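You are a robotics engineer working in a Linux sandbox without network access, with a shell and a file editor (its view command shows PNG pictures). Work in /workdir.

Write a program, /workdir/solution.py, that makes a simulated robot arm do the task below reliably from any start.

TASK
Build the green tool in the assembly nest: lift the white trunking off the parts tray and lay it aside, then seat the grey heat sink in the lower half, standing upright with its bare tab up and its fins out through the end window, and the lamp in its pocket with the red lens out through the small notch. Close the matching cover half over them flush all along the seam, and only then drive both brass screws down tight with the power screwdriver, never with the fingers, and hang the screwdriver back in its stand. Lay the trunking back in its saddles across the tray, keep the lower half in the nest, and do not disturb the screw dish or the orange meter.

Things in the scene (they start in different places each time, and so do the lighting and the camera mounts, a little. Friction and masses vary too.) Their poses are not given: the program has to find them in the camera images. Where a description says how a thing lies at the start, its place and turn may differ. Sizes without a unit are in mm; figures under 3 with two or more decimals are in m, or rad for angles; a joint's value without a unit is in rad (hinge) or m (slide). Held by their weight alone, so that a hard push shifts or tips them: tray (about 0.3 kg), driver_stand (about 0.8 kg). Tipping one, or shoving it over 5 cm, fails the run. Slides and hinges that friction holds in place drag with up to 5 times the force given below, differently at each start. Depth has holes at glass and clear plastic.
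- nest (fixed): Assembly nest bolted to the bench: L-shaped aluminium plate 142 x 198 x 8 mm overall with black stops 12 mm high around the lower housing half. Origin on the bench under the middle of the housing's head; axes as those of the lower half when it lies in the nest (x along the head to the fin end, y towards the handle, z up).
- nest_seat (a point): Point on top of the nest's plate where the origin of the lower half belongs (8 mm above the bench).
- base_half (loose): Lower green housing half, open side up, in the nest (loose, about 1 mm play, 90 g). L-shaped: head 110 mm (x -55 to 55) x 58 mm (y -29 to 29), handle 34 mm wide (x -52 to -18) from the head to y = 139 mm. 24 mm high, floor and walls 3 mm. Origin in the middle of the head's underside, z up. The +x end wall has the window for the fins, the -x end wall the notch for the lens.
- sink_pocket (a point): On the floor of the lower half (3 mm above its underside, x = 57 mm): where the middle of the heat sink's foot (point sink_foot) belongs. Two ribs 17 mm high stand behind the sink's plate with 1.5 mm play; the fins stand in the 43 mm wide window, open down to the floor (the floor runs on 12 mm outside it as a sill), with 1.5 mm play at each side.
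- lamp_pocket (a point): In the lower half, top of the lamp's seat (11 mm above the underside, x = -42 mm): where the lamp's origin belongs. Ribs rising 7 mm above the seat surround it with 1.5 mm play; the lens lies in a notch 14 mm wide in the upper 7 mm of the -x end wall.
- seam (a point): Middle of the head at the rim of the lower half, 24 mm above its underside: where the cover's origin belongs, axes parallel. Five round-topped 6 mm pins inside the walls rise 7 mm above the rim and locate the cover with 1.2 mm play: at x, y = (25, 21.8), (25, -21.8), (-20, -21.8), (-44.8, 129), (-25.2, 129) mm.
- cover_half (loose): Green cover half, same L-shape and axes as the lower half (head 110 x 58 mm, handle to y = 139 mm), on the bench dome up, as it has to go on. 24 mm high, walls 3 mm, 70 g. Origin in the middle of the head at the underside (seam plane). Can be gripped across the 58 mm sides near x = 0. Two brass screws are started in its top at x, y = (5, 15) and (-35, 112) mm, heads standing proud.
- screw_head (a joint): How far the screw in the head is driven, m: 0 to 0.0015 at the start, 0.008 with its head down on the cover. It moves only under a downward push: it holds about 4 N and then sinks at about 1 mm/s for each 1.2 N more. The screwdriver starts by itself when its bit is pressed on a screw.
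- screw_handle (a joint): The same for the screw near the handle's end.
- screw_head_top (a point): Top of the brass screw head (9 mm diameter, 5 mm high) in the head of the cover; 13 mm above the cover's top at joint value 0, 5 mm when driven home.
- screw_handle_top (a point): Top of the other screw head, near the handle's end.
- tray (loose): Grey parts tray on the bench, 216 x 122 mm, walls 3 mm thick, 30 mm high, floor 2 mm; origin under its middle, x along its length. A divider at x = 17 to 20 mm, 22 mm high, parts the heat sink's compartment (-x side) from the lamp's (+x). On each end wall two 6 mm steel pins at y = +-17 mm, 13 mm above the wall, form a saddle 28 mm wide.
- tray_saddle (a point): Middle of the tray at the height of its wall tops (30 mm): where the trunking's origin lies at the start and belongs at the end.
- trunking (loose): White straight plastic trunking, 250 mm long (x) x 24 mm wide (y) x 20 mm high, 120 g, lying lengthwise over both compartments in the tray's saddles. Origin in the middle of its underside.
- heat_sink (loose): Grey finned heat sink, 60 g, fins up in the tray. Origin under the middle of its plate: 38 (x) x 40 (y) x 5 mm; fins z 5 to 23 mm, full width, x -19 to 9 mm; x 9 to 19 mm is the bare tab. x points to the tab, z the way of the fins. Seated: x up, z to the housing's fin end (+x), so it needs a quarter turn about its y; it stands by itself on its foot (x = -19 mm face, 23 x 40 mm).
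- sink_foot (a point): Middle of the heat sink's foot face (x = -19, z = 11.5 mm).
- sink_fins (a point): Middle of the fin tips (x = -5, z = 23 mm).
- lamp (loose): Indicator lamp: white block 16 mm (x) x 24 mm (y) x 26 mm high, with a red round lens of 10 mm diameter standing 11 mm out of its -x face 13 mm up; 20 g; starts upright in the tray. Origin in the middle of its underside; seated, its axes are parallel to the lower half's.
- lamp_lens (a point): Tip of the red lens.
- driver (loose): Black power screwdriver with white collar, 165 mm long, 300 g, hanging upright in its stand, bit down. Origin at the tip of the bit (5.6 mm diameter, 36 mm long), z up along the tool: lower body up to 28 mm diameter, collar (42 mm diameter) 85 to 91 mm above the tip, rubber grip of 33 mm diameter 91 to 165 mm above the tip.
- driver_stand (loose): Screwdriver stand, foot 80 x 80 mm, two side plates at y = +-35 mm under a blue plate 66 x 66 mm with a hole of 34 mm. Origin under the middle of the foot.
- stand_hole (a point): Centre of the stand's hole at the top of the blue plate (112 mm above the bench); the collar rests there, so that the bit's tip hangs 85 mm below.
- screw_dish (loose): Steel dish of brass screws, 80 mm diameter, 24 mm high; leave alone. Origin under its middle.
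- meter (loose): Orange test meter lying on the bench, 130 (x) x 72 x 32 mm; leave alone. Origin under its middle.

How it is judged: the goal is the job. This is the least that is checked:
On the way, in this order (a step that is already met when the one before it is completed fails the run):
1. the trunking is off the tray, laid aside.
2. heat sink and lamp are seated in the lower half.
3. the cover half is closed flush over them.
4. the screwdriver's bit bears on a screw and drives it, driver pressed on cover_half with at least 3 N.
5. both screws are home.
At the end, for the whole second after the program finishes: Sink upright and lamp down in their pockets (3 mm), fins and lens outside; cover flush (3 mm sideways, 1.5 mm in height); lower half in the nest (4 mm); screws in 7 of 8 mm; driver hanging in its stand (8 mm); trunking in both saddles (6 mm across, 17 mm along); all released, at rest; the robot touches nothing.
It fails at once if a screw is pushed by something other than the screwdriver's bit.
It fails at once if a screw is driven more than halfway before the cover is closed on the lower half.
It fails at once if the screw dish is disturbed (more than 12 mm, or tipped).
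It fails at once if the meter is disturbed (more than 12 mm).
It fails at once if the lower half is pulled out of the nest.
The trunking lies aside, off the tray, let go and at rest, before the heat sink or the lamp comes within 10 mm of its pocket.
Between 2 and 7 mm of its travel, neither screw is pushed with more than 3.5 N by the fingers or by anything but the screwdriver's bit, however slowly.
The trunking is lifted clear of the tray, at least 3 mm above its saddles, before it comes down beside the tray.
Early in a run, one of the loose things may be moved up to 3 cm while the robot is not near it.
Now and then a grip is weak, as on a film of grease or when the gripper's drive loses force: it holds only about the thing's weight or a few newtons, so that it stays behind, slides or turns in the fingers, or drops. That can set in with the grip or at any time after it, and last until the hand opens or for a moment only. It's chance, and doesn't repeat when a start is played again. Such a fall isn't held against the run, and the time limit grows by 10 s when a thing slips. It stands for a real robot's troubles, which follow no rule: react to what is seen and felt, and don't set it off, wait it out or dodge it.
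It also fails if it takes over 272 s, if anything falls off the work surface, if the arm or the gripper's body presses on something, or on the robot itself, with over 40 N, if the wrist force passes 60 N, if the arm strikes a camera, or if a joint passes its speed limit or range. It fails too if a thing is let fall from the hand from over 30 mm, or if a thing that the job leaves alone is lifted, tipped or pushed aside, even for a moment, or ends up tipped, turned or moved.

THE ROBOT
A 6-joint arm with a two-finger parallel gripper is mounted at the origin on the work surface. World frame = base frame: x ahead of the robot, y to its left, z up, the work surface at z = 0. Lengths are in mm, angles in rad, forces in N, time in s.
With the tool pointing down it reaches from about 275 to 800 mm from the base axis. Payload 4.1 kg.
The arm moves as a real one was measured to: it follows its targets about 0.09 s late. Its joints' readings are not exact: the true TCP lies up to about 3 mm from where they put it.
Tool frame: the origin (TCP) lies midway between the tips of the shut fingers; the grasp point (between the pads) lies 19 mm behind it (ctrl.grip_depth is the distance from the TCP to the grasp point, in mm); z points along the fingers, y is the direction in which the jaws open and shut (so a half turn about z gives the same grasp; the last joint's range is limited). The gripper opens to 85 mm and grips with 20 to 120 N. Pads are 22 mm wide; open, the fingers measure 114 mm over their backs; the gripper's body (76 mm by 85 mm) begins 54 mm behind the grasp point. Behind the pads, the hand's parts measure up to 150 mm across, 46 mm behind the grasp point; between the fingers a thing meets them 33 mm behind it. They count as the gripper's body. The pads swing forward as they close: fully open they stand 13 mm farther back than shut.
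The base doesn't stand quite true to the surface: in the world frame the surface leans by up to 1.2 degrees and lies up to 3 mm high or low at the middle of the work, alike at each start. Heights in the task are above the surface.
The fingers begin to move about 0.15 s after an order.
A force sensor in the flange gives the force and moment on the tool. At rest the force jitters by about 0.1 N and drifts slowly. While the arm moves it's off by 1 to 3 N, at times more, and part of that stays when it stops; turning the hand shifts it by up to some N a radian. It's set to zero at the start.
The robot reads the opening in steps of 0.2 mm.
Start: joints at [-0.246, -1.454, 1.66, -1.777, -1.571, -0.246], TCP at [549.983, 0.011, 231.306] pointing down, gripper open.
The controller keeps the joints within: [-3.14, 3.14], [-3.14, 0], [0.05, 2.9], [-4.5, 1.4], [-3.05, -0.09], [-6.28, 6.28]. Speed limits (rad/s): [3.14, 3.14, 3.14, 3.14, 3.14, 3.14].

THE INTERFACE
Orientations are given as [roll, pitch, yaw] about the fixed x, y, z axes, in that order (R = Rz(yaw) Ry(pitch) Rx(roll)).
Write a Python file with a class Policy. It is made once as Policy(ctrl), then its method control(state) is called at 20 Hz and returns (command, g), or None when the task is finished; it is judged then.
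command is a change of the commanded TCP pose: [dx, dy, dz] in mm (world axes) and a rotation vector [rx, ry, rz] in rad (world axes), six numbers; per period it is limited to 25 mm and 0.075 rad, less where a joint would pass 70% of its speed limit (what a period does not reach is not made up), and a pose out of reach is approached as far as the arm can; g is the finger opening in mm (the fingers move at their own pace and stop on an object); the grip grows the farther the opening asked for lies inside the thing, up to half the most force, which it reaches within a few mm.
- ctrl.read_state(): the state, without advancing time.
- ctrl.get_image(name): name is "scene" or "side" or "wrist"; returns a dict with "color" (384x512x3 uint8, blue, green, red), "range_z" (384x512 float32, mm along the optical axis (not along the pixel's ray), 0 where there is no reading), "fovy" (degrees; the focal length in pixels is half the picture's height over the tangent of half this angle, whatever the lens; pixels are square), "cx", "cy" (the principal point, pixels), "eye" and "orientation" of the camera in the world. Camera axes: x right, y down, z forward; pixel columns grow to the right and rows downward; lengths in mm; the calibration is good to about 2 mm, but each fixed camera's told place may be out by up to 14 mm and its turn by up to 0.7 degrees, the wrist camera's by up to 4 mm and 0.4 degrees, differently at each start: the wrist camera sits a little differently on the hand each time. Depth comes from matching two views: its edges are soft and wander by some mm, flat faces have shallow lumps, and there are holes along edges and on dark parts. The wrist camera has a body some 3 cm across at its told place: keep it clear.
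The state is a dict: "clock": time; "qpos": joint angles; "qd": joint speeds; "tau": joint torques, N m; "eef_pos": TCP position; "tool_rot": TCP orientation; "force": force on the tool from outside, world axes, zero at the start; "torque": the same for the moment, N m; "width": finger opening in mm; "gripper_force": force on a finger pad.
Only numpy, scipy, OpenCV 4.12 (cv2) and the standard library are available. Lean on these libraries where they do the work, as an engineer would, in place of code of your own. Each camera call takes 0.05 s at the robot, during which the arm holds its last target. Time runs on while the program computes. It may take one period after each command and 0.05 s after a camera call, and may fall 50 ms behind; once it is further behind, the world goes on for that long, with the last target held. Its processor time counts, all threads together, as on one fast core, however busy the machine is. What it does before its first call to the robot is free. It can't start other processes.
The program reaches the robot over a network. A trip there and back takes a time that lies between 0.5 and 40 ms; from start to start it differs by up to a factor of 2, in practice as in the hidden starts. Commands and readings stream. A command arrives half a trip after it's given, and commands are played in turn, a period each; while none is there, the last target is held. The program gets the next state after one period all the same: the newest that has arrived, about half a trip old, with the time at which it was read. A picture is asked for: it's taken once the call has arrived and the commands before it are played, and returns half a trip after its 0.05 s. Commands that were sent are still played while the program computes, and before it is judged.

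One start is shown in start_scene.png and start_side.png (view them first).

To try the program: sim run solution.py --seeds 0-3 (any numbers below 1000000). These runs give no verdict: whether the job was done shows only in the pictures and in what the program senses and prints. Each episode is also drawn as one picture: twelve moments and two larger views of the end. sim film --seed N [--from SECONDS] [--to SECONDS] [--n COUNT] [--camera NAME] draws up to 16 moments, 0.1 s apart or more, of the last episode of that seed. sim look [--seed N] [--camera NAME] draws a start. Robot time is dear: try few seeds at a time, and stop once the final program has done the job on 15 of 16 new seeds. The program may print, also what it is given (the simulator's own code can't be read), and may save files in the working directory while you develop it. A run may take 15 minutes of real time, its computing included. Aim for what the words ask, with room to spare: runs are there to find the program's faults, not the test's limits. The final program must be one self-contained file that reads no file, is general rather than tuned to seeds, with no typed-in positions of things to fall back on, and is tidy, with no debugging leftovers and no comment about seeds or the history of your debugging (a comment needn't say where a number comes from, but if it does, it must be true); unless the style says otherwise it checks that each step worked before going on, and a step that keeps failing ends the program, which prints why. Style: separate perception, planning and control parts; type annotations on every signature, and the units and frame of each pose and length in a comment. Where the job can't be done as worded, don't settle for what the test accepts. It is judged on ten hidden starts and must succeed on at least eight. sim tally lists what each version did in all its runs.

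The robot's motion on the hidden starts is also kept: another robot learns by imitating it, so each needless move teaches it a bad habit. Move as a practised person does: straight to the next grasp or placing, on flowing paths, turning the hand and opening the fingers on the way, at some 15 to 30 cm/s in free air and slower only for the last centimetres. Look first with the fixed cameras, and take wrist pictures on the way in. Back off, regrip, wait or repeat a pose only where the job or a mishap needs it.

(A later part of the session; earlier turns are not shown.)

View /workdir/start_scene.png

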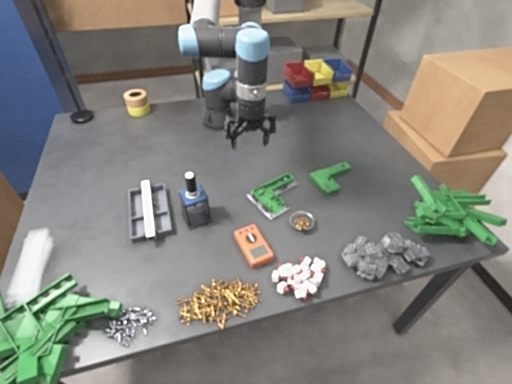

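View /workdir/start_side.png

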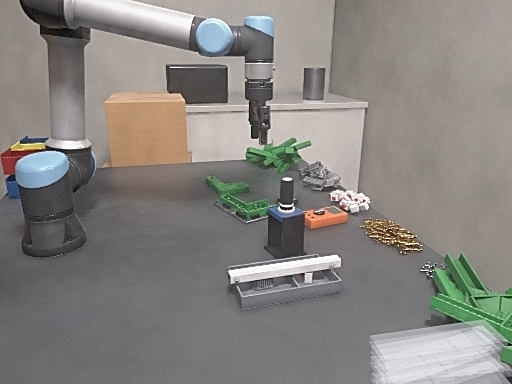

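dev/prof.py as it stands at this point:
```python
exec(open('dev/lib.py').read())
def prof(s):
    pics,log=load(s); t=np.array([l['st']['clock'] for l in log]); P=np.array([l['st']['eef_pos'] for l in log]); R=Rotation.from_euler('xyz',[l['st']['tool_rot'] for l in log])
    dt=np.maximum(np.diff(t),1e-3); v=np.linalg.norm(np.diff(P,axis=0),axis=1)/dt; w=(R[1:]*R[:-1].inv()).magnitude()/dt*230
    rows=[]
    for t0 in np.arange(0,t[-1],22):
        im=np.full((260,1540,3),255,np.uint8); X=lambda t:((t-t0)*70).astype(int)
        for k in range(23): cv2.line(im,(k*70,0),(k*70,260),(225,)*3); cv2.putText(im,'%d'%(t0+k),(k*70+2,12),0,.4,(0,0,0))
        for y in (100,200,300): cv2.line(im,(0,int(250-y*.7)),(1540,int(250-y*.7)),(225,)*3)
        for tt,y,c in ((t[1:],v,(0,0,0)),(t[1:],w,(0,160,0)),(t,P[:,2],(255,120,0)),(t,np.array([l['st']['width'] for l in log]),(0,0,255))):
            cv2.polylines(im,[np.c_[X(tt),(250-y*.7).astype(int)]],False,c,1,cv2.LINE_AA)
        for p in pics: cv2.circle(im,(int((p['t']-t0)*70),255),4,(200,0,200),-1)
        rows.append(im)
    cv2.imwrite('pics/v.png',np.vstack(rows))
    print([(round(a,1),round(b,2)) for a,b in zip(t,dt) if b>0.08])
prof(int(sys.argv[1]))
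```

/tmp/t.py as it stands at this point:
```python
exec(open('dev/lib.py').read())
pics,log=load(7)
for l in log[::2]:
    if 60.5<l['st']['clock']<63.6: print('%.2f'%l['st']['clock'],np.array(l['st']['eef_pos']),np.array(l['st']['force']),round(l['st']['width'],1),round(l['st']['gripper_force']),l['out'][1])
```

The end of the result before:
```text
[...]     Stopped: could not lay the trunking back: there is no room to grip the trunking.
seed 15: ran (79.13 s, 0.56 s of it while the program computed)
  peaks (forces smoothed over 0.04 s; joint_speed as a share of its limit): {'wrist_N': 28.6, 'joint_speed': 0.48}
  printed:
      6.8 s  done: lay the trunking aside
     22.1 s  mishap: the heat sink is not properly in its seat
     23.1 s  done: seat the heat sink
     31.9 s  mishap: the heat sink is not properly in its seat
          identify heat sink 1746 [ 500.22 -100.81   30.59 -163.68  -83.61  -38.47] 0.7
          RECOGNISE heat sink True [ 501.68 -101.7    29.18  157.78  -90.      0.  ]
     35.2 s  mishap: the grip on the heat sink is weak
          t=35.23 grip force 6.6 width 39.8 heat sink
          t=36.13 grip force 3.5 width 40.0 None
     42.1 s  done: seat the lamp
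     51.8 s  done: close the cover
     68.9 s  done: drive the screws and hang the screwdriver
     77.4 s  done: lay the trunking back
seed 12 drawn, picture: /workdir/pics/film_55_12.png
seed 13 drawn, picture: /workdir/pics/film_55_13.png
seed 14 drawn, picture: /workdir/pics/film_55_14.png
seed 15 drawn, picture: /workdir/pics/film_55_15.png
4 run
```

```bash
cd /workdir && cat > /tmp/t.py <<'E'
exec(open('dev/lib.py').read())
for s in (12,14):
    pics,log=load(s); p=pics[-1]; sc=scene_at(p); st=log[-1]['st']
    pl=GraspPlanner(sc.obstacles('trunking'),0,log[-1]['sent'],st['qpos'][5]); src=sc.at['trunking']; tgt=sc.seat_of('trunking')
    print(s,show(src),show(tgt),show(sc.at['tray']),[ (q['t'],round(float(apply(vw(q).bench(),sc.at['stand'][:3,3]*[1,1,0])[2]),1)) for q in pics[-2:] if q['cam']=='wrist'])
    for gr in (0,1,2,3,4):
      pl=GraspPlanner(sc.obstacles('trunking'),gr,log[-1]['sent'],st['qpos'][5])
      for g in GRASPS['trunking'][:2]:
        pick,place=src@g.tool,tgt@g.tool; here=pl.around(src)
        print('  ',gr,in_reach(pick @ pose(z=-80), pick, raised(place, 90), place),here.room(pick, fingers(g.opening) + pads(g.width), (1,)),here.room(pick, hand_body(g.opening), (2, 6, 12)),pl.around(tgt).room(place, hand_body(g.width + 8), (2, 6, 12)))
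pics,log=load(15); sel=[]
for i,p in enumerate(pics):
    if p['cam']=='wrist' and 17<p['t']<44:
        sc=scene_at(p); v=vw(p); sel.append(i)
        if not p['load']:
            r=sc.inspect(v,'heat sink'); f=refine(v,SHAPES['heat sink'],sc.at['heat sink'],FREE)
            print(i,p['t'],r,sc.off_seat('heat sink'),rel(inv(sc.at['lower half'])@sc.seat_of('heat sink'),inv(sc.at['lower half'])@sc.at['heat sink']),rel(inv(sc.at['lower half'])@sc.seat_of('heat sink'),inv(sc.at['lower half'])@f.pose),round(f.match,2))
sheet(15,sel=sel[:12],cols=4)
E
python3 /tmp/t.py
```

View /workdir/pics/v.png

```text
12 [ 509.    436.11   -2.55    0.      0.   -178.97] [ 546.74  298.17   28.13    0.      0.   -178.92] [546.74 298.17  -1.87   0.     0.     1.08] [(47.7083, 1.3), (51.425, 1.3)]
   0 True 1 12 12
   0 True 1 12 12
   1 True 1 12 12
   1 True 1 12 12
   2 True 0.0 12 12
   2 True 0.0 12 12
   3 True 0.0 12 12
   3 True 0.0 12 12
   4 True 0.0 12 12
   4 True 0.0 12 12
14 [468.22 338.    -2.35   0.     0.    -7.02] [465.49 201.32  28.6    0.     0.    -6.96] [465.49 201.32  -1.4    0.     0.    -6.96] [(55.2083, -0.7), (58.9167, -0.7)]
   0 True 1 12 12
   0 True 1 12 12
   1 True 1 12 12
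   1 True 1 12 12
   2 True 0.0 12 12
   2 True 0.0 12 12
   3 True 0.0 12 12
   3 True 0.0 12 12
   4 True 0.0 12 12
   4 True 0.0 12 12
13 21.9667 False [2.41 1.58 0.18] [ 2.09  1.21  0.18  0.   -0.    0.91] [ 2.69  1.36 -0.41  0.73 -3.14  0.74] 0.94
14 23.1333 True [1.93 1.23 0.83] [ 1.91  1.23 -0.83  0.   -0.   -0.06] [ 0.59  1.61 -0.15  2.37  4.63  0.01] 0.77
15 25.3917 False [0. 0. 0.] [0. 0. 0. 0. 0. 0.] [0. 0. 0. 0. 0. 0.] 0.0
18 31.725 False [2.71 1.26 0.05] [ 2.65  1.19 -0.05  0.   -0.    0.18] [ 2.89  1.04 -0.05 -0.84 -0.73  0.26] 0.94
19 32.8333 False [2.27 1.24 1.19] [ 2.26  1.24 -1.19  0.   -0.   -0.02] [ 0.97  1.29 -0.02  0.51  4.72  0.11] 0.92
20 33.7083 False [2.69 1.58 0.75] [ 2.47  1.32 -0.75 -0.    0.    0.62] [ 2.77  1.49 -1.06  0.76 -1.21  0.38] 0.9
22 36.8833 False [2.5  1.64 0.45] [ 2.24  1.34  0.45  0.   -0.    0.74] [ 2.78  1.56 -0.23  1.05 -3.09  0.55] 0.88
25 41.9667 True [0.63 0.61 0.37] [ 0.4   0.61  0.37 -0.   -0.   -0.65] [ 0.46  0.64  0.22  0.2  -0.36 -0.71] 0.93
```

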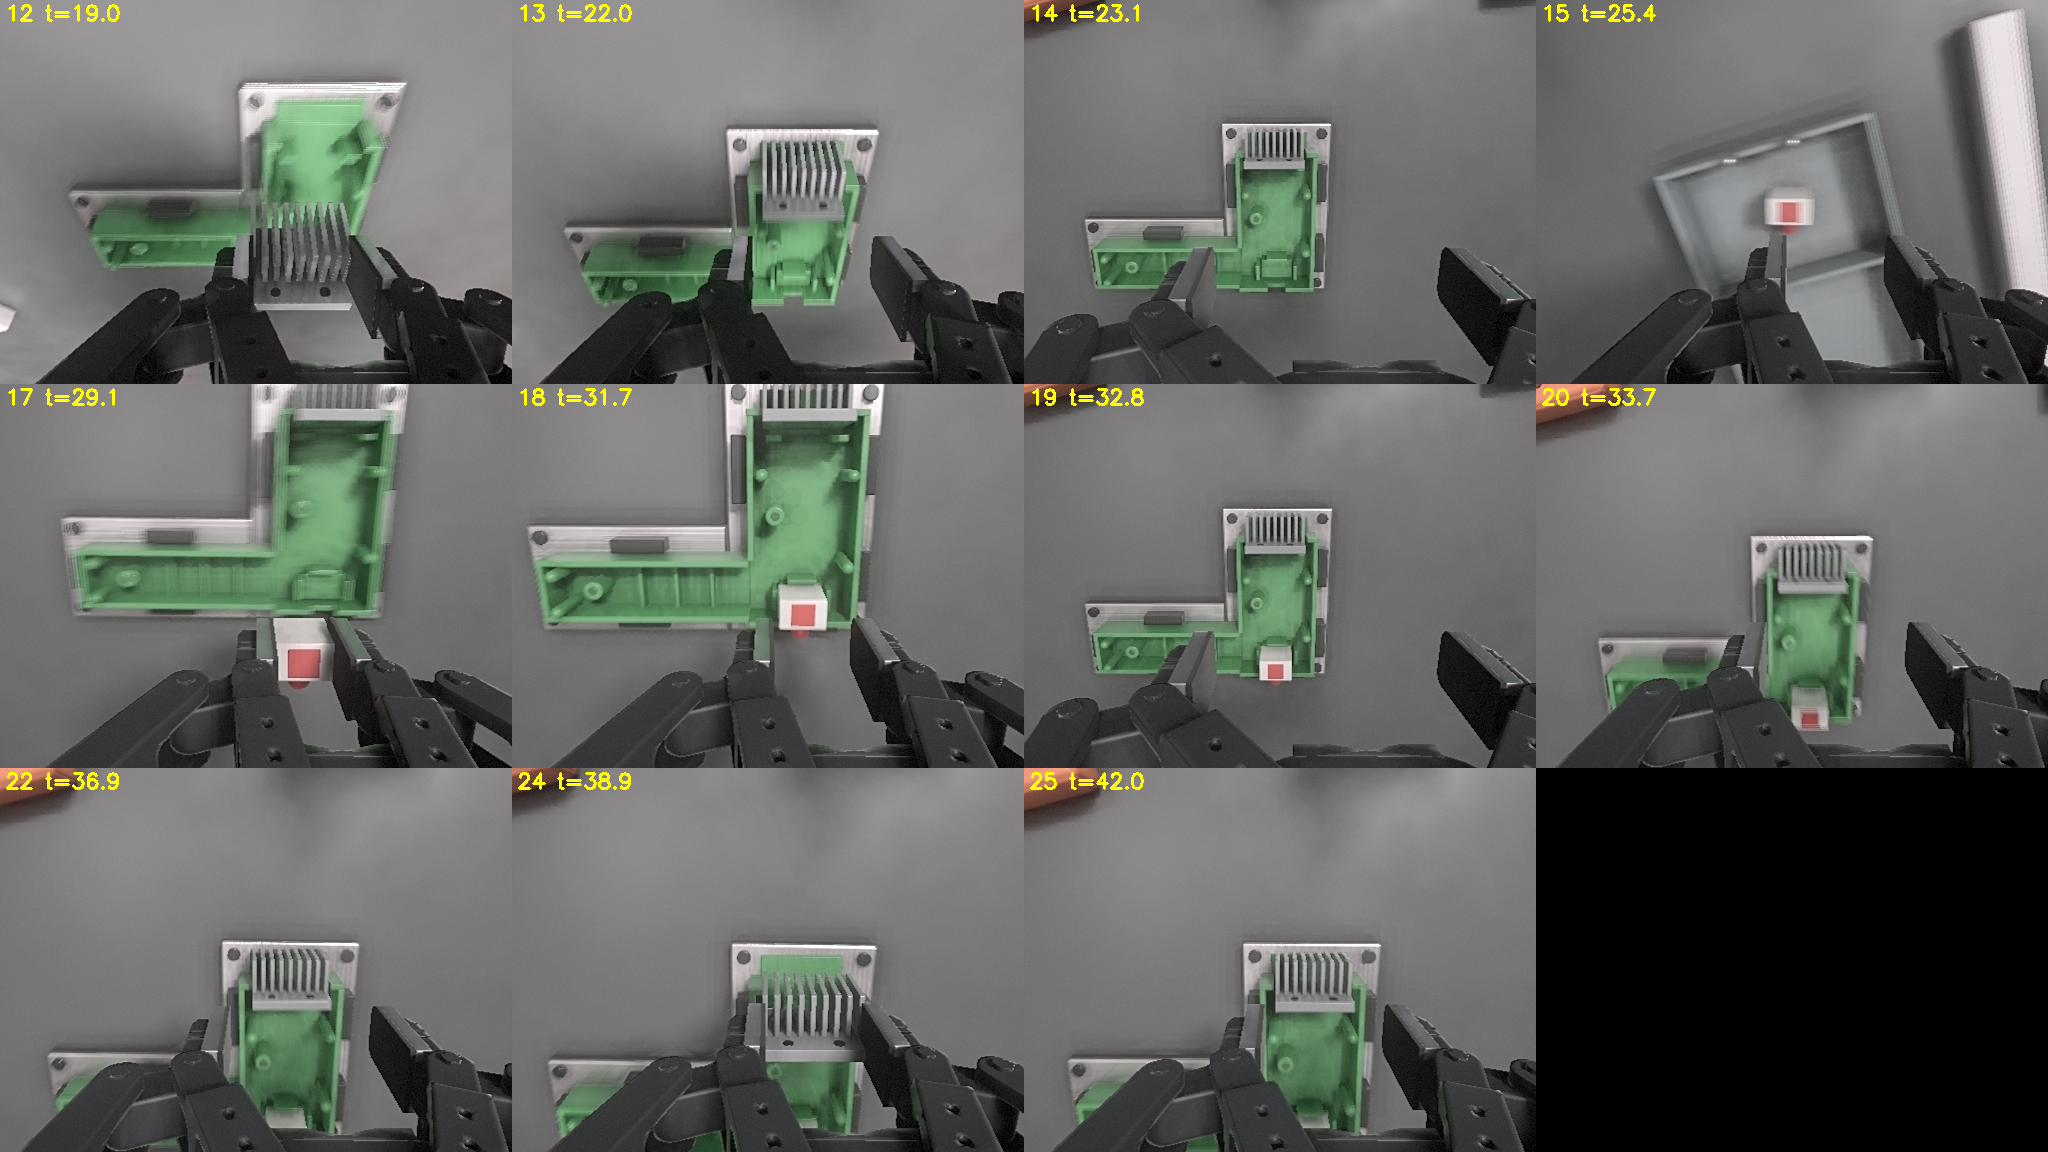

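```bash
cd /workdir && cat > /tmp/t.py <<'E'
exec(open('dev/lib.py').read())
for s in (5,6,7,8,11,12,13,14,15):
    pics,log=load(s); T=np.array([l['st']['clock'] for l in log])
    for i,p in enumerate(pics):
        if p['cam']!='wrist' or not p['load'] or p['load'][0] not in('heat sink','lamp'): continue
        v=vw(p); tool=v.eye@p['tie']; L=p['at']['lower half']
        nxt=[q for q in pics[i+1:i+3] if q['cam']=='wrist' and not q['load']]
        if not nxt or distance(tool@p['load'][1],L@SEATS[p['load'][0]].pose)>90: continue
        truth=refine(vw(nxt[0]),SHAPES['lower half'],L,floor=0)
        if not truth.good: continue
        k=np.searchsorted(T,p['t']); a,b=[pose(*log[j]['st']['eef_pos'],*log[j]['st']['tool_rot']) for j in(k,k+1)]; dt=T[k+1]-T[k]
        vel=(inv(truth.pose)@b-inv(truth.pose)@a)[:3,3]/dt; w=angle_between(a,b)/dt
        r=[refine(v,SHAPES['lower half'],L,floor=0,crisp=c) for c in(True,False)]
        g=fit_in_hand(v,p['load'][0],tool,p['load'][1])
        print(s,'%-9s'%p['load'][0],'v',vel.round(),'w %.2f'%w,'h %.0f'%((tool@p['load'][1]-L@SEATS[p['load'][0]].pose)[2,3]),*[show(inv(truth.pose)@f.pose)[[0,1,2,5]] for f in r],'hold',g is not None and rel(p['load'][1],g)[[0,2,4]])
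E
python3 /tmp/t.py; python3 dev/prof.py 13
```

View /workdir/pics/v.png

```text
5 heat sink v [ 11.  34. -24.] w 0.51 h 54 [-0.28  0.16 -0.11 -0.09] [-0.33  0.01 -0.14 -0.23] hold [-0.19  2.05 -3.1 ]
5 lamp      v [-49. 108. -27.] w 0.13 h 61 [-0.14 -0.14  0.02 -0.01] [-0.07 -0.4   0.08 -0.02] hold [-0.14  0.26 -0.  ]
6 heat sink v [ 29.  62. -28.] w 0.42 h 54 [-0.1   0.11 -0.04 -0.  ] [-0.13 -0.12 -0.21 -0.1 ] hold [ 0.26  1.68 -2.07]
6 lamp      v [-35. 112. -16.] w 0.01 h 60 [-0.11 -0.02  0.08  0.  ] [-0.04 -0.22  0.05 -0.03] hold [ 0.16 -0.21  0.  ]
7 heat sink v [ 95. -10. -53.] w 0.28 h 59 [0.09 0.11 0.19 0.05] [0.07 0.07 0.41 0.04] hold [-0.26  1.57  2.  ]
7 lamp      v [   2. -120.  -28.] w 0.11 h 61 [ 0.14  0.12 -0.19 -0.01] [-0.17 -0.05 -0.14 -0.04] hold [-0.25  0.28 -0.  ]
8 heat sink v [ 31.  61. -25.] w 0.43 h 55 [-0.68  1.82  0.45  0.37] [-0.86  1.76  0.38  0.07] hold [-0.97  1.62  0.64]
8 heat sink v [ 0.  0. -3.] w 0.00 h 31 [-0.9   1.2   0.17  0.17] [-1.09  1.36  0.12 -0.03] hold False
8 heat sink v [-105.   47.   36.] w 0.02 h 47 [-0.41  0.12 -0.14  0.01] [-0.26  0.15 -0.15 -0.01] hold [-0.27  0.32 -0.31]
8 lamp      v [-17. 115. -29.] w 0.06 h 62 [-0.56  0.29  0.08 -0.13] [-0.58 -0.06  0.07 -0.1 ] hold [-0.07 -0.02 -0.  ]
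11 heat sink v [  69. -102.  -32.] w 0.12 h 56 [ 0.35 -0.06 -0.16  0.01] [ 0.14  0.24 -0.18 -0.05] hold [-0.05  0.67 -0.11]
11 lamp      v [  17. -109.  -28.] w 0.20 h 61 [-0.59 -0.28  0.   -0.34] [-0.64  0.16 -0.12 -0.12] hold [ 0.11  0.06 -0.  ]
12 heat sink v [ 30. -66. -28.] w 0.41 h 55 [ 0.09  0.15 -0.09  0.07] [ 0.    0.32 -0.02  0.04] hold [-0.51  1.62  1.61]
12 lamp      v [ -20. -120.  -25.] w 0.08 h 60 [ 0.17 -0.1  -0.12  0.06] [ 0.04 -0.01 -0.04 -0.02] hold [ 0.02 -0.05 -0.  ]
13 heat sink v [  46. -114.  -31.] w 0.02 h 56 [ 0.13  0.17 -0.01  0.06] [ 0.1  -0.19  0.03 -0.05] hold [-0.71  0.83 -1.48]
13 lamp      v [   5. -102.  -27.] w 0.31 h 61 [ 0.06  0.12 -0.01  0.02] [ 0.06 -0.1   0.03 -0.03] hold [-0.24  0.23  0.  ]
14 heat sink v [ 73. -76. -33.] w 0.19 h 56 [-0.08  0.23 -0.23 -0.09] [-0.16 -0.08 -0.26 -0.17] hold [-1.39  1.32 -4.07]
14 lamp      v [  38. -105.  -33.] w 0.06 h 62 [ 0.23  0.24 -0.08  0.03] [ 0.09 -0.04 -0.05 -0.07] hold [ 0.09 -0.07 -0.  ]
15 heat sink v [ 90. -88. -32.] w 0.04 h 56 [ 0.01  0.2  -0.45  0.1 ] [-0.21  0.3  -0.39 -0.05] hold [-1.5   0.88 -5.02]
15 lamp      v [  10. -119.  -25.] w 0.05 h 61 [ 0.32  0.18 -0.21 -0.11] [-0.    0.11 -0.17 -0.2 ] hold [ 0.74  0.1  -0.  ]
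15 heat sink v [-4. -6. 79.] w 0.07 h 40 [0.08 0.04 0.03 0.11] [ 0.14 -0.01 -0.05  0.01] hold [-0.51  1.53 -2.53]
[(np.float64(0.0), np.float64(0.46)), (np.float64(2.1), np.float64(0.11)), (np.float64(4.0), np.float64(0.12)), (np.float64(5.1), np.float64(0.12)), (np.float64(7.6), np.float64(0.11)), (np.float64(9.9), np.float64(0.11)), (np.float64(11.1), np.float64(0.12)), (np.float64(13.3), np.float64(0.12)), (np.float64(16.0), np.float64(0.11)), (np.float64(17.2), np.float64(0.11)), (np.float64(18.8), np.float64(0.11)), (np.float64(21.9), np.float64(0.12)), (np.float64(24.1), np.float64(0.11)), (np.float64(25.4), np.float64(0.11)), (np.float64(27.8), np.float64(0.11)), (np.float64(30.5), np.float64(0.12)), (np.float64(32.5), np.float64(0.11)), (np.float64(34.1), np.float64(0.11)), (np.float64(37.0), np.float64(0.11)), (np.float64(40.7), np.float64(0.12)), (np.float64(42.0), np.float64(0.12)), (np.float64(45.9), np.float64(0.11)), (np.float64(49.4), np.float64(0.11)), (np.float64(52.8), np.float64(0.12)), (np.float64(53.9), np.float64(0.12)), (np.float64(57.6), np.float64(0.11)), (np.float64(60.6), np.float64(0.11)), (np.float64(63.6), np.float64(0.12)), (np.float64(66.7), np.float64(0.12))]
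```

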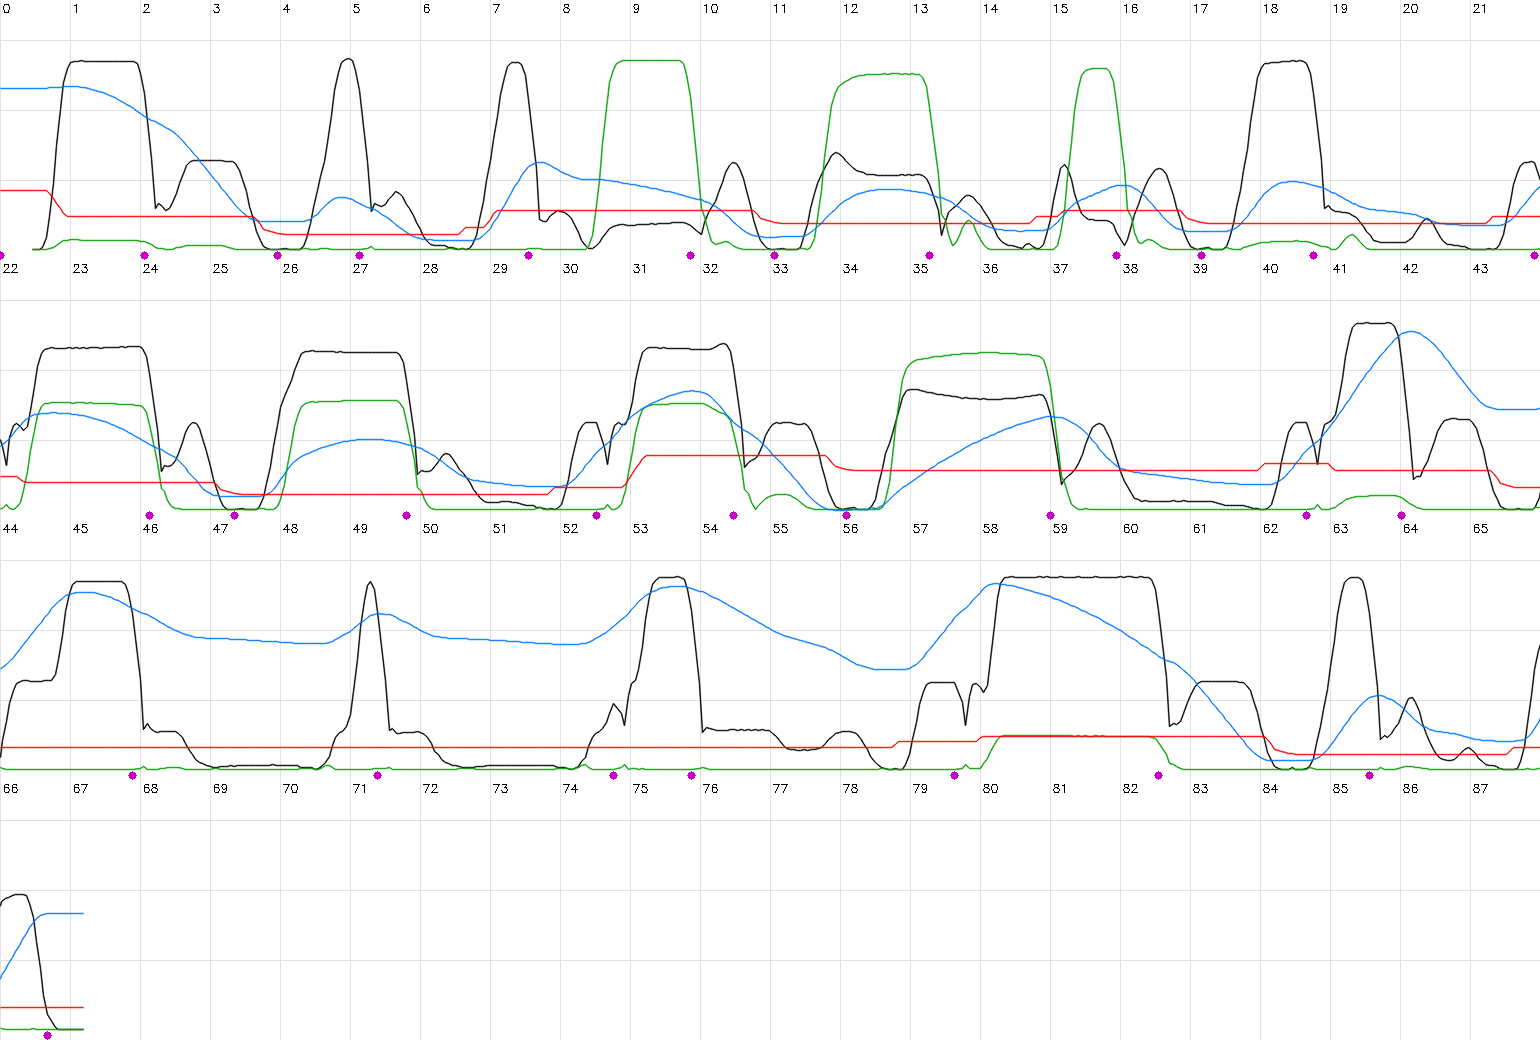

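```bash
cd /workdir && cat > /tmp/t.py <<'E'
exec(open('dev/lib.py').read())
foot=np.array([-19,0,11.5]); S=SHAPES['heat sink']
for s in (0,3,4,5,6,7,8,9,11,12,13,14,15,16,17):
    pics,log=load(s); T=np.array([l['st']['clock'] for l in log])
    for i,p in enumerate(pics[:-1]):
        if p['cam']!='wrist' or not p['load'] or p['load'][0]!='heat sink': continue
        v=vw(p); tool=v.eye@p['tie']; L=p['at']['lower half']; g0=p['load'][1]; q=pics[i+1]
        if q['load'] or q['cam']!='wrist' or distance(tool@g0,L@SINK_SEAT)>90: continue
        sc=scene_at(q)
        sc.inspect(vw(q),'heat sink')
        if distance(sc.at['heat sink'],sc.seat_of('heat sink'))>5: continue
        k=[j for j in range(np.searchsorted(T,p['t']),len(log)) if log[j]['load'] is None][0]; st=log[k]['st']; rt=inv(p['bench'])@pose(*st['eef_pos'],*st['tool_rot'])
        Li=inv(sc.at['lower half']); seat=apply(SINK_SEAT,foot)
        fin=apply(Li@sc.at['heat sink'],foot)-seat
        fits=[refine(v,S,tool@g0,fr,tool,crisp=c) for fr,c in(((0,2),True),((0,2),False),((0,2,4),True),((0,2,4),False))]
        pred=[(apply(Li@rt@g,foot)-seat)[[0,2]]-[fin[0],0] for g in [g0]+[inv(tool)@f.pose for f in fits]]
        print('%2d'%s,'lean %2.0f'%np.degrees(np.arccos(-rt[2,2])),'final',fin[:2],'|',*[x.round(1) for x in pred],'|',[round(f.match,2) for f in fits],[int(rel(g0,inv(tool)@f.pose)[4]) for f in fits[2:]])
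E
python3 /tmp/t.py
```

```text
 0 lean 52 final [0.51 0.89] | [0.3 0.8] [-0.4 -0.6] [ 0.  -0.2] [-0.4 -0.6] [ 0.2 -0.2] | [0.95, 0.95, 0.95, 0.95] [0, 0]
 3 lean 51 final [0.99 0.84] | [0.5 1.1] [-0.4 -0.3] [ 0.2 -0.2] [-0.9 -0.3] [ 0.2 -0.2] | [0.93, 0.93, 0.92, 0.93] [-1, 0]
 4 lean 50 final [0.69 0.54] | [0.3 0.5] [-0.1 -0. ] [0.3 0.2] [-0.7 -0. ] [0.1 0.1] | [0.93, 0.94, 0.93, 0.94] [-1, 0]
 5 lean 42 final [1.11 0.79] | [1.1 1.1] [-0.2 -0.8] [ 0.7 -0.4] [-1.4 -0.9] [ 0.2 -0.5] | [0.89, 0.87, 0.88, 0.88] [-3, -1]
 6 lean 50 final [1.06 1.04] | [0.6 1.1] [-0.2 -0.6] [ 0.5 -0.1] [-1.2 -0.6] [-0.4 -0.3] | [0.83, 0.8, 0.84, 0.82] [-2, -1]
 7 lean 58 final [ 0.71 -0.18] | [1.2 0.8] [ 0.2 -0.9] [0.7 0.2] [-0.7 -0.7] [0.5 0.1] | [0.88, 0.88, 0.88, 0.89] [2, 0]
 8 lean  0 final [-0.55 -0.26] | [-0.2 -0.1] [ 0.  -0.5] [-0.1 -0.1] [ 0.1 -0.4] [ 0.1 -0.1] | [0.93, 0.92, 0.93, 0.92] [0, 0]
 9 lean 61 final [1.07 0.59] | [-0.4 -0.3] [-1.5 -0.8] [-1.1 -0.9] [-1.1 -0.8] [-1.1 -0.9] | [0.94, 0.94, 0.95, 0.94] [0, 0]
11 lean  0 final [ 0.34 -0.28] | [-0.  0.] [ 0.  -0.7] [-0.1 -0.2] [ 0.  -0.6] [-0.1 -0.2] | [0.92, 0.91, 0.92, 0.91] [0, 0]
12 lean 58 final [ 0.88 -0.64] | [0.9 1. ] [ 0.  -0.6] [ 0.5 -0.1] [-0.8 -0.6] [ 0.3 -0.2] | [0.85, 0.84, 0.84, 0.85] [1, 0]
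13 lean  1 final [1.34 0.78] | [0.  0.3] [-0.5 -1.1] [ 0.  -0.2] [-1.1 -0.9] [-0.3 -0.3] | [0.93, 0.94, 0.92, 0.94] [-1, 0]
14 lean 33 final [1.74 1.19] | [1.3 0.8] [-0.2 -0.2] [0.6 0.3] [-1.9 -0.4] [0.2 0.2] | [0.89, 0.89, 0.86, 0.9] [-4, 0]
15 lean 25 final [2.09 1.39] | [1.4 0.8] [ 0.5 -0.1] [1.1 0.4] [-1.9 -0.5] [0.1 0.1] | [0.83, 0.82, 0.82, 0.83] [-5, -1]
15 lean  3 final [0.4  0.48] | [0.3 1.3] [ 0.1 -1.2] [0.8 0.1] [-1.  -0.8] [0.3 0. ] | [0.84, 0.86, 0.82, 0.87] [-2, 0]
16 lean  0 final [-0.12  0.05] | [-0.   0.4] [ 0.1 -0.3] [-0.  -0.1] [ 0.2 -0.2] [ 0.1 -0.1] | [0.96, 0.96, 0.95, 0.95] [0, 0]
17 lean  1 final [0.55 0.23] | [-0.1  0.3] [-0.1 -0.5] [ 0.1 -0.2] [-0.3 -0.4] [ 0.1 -0.2] | [0.96, 0.95, 0.96, 0.95] [0, 0]
```

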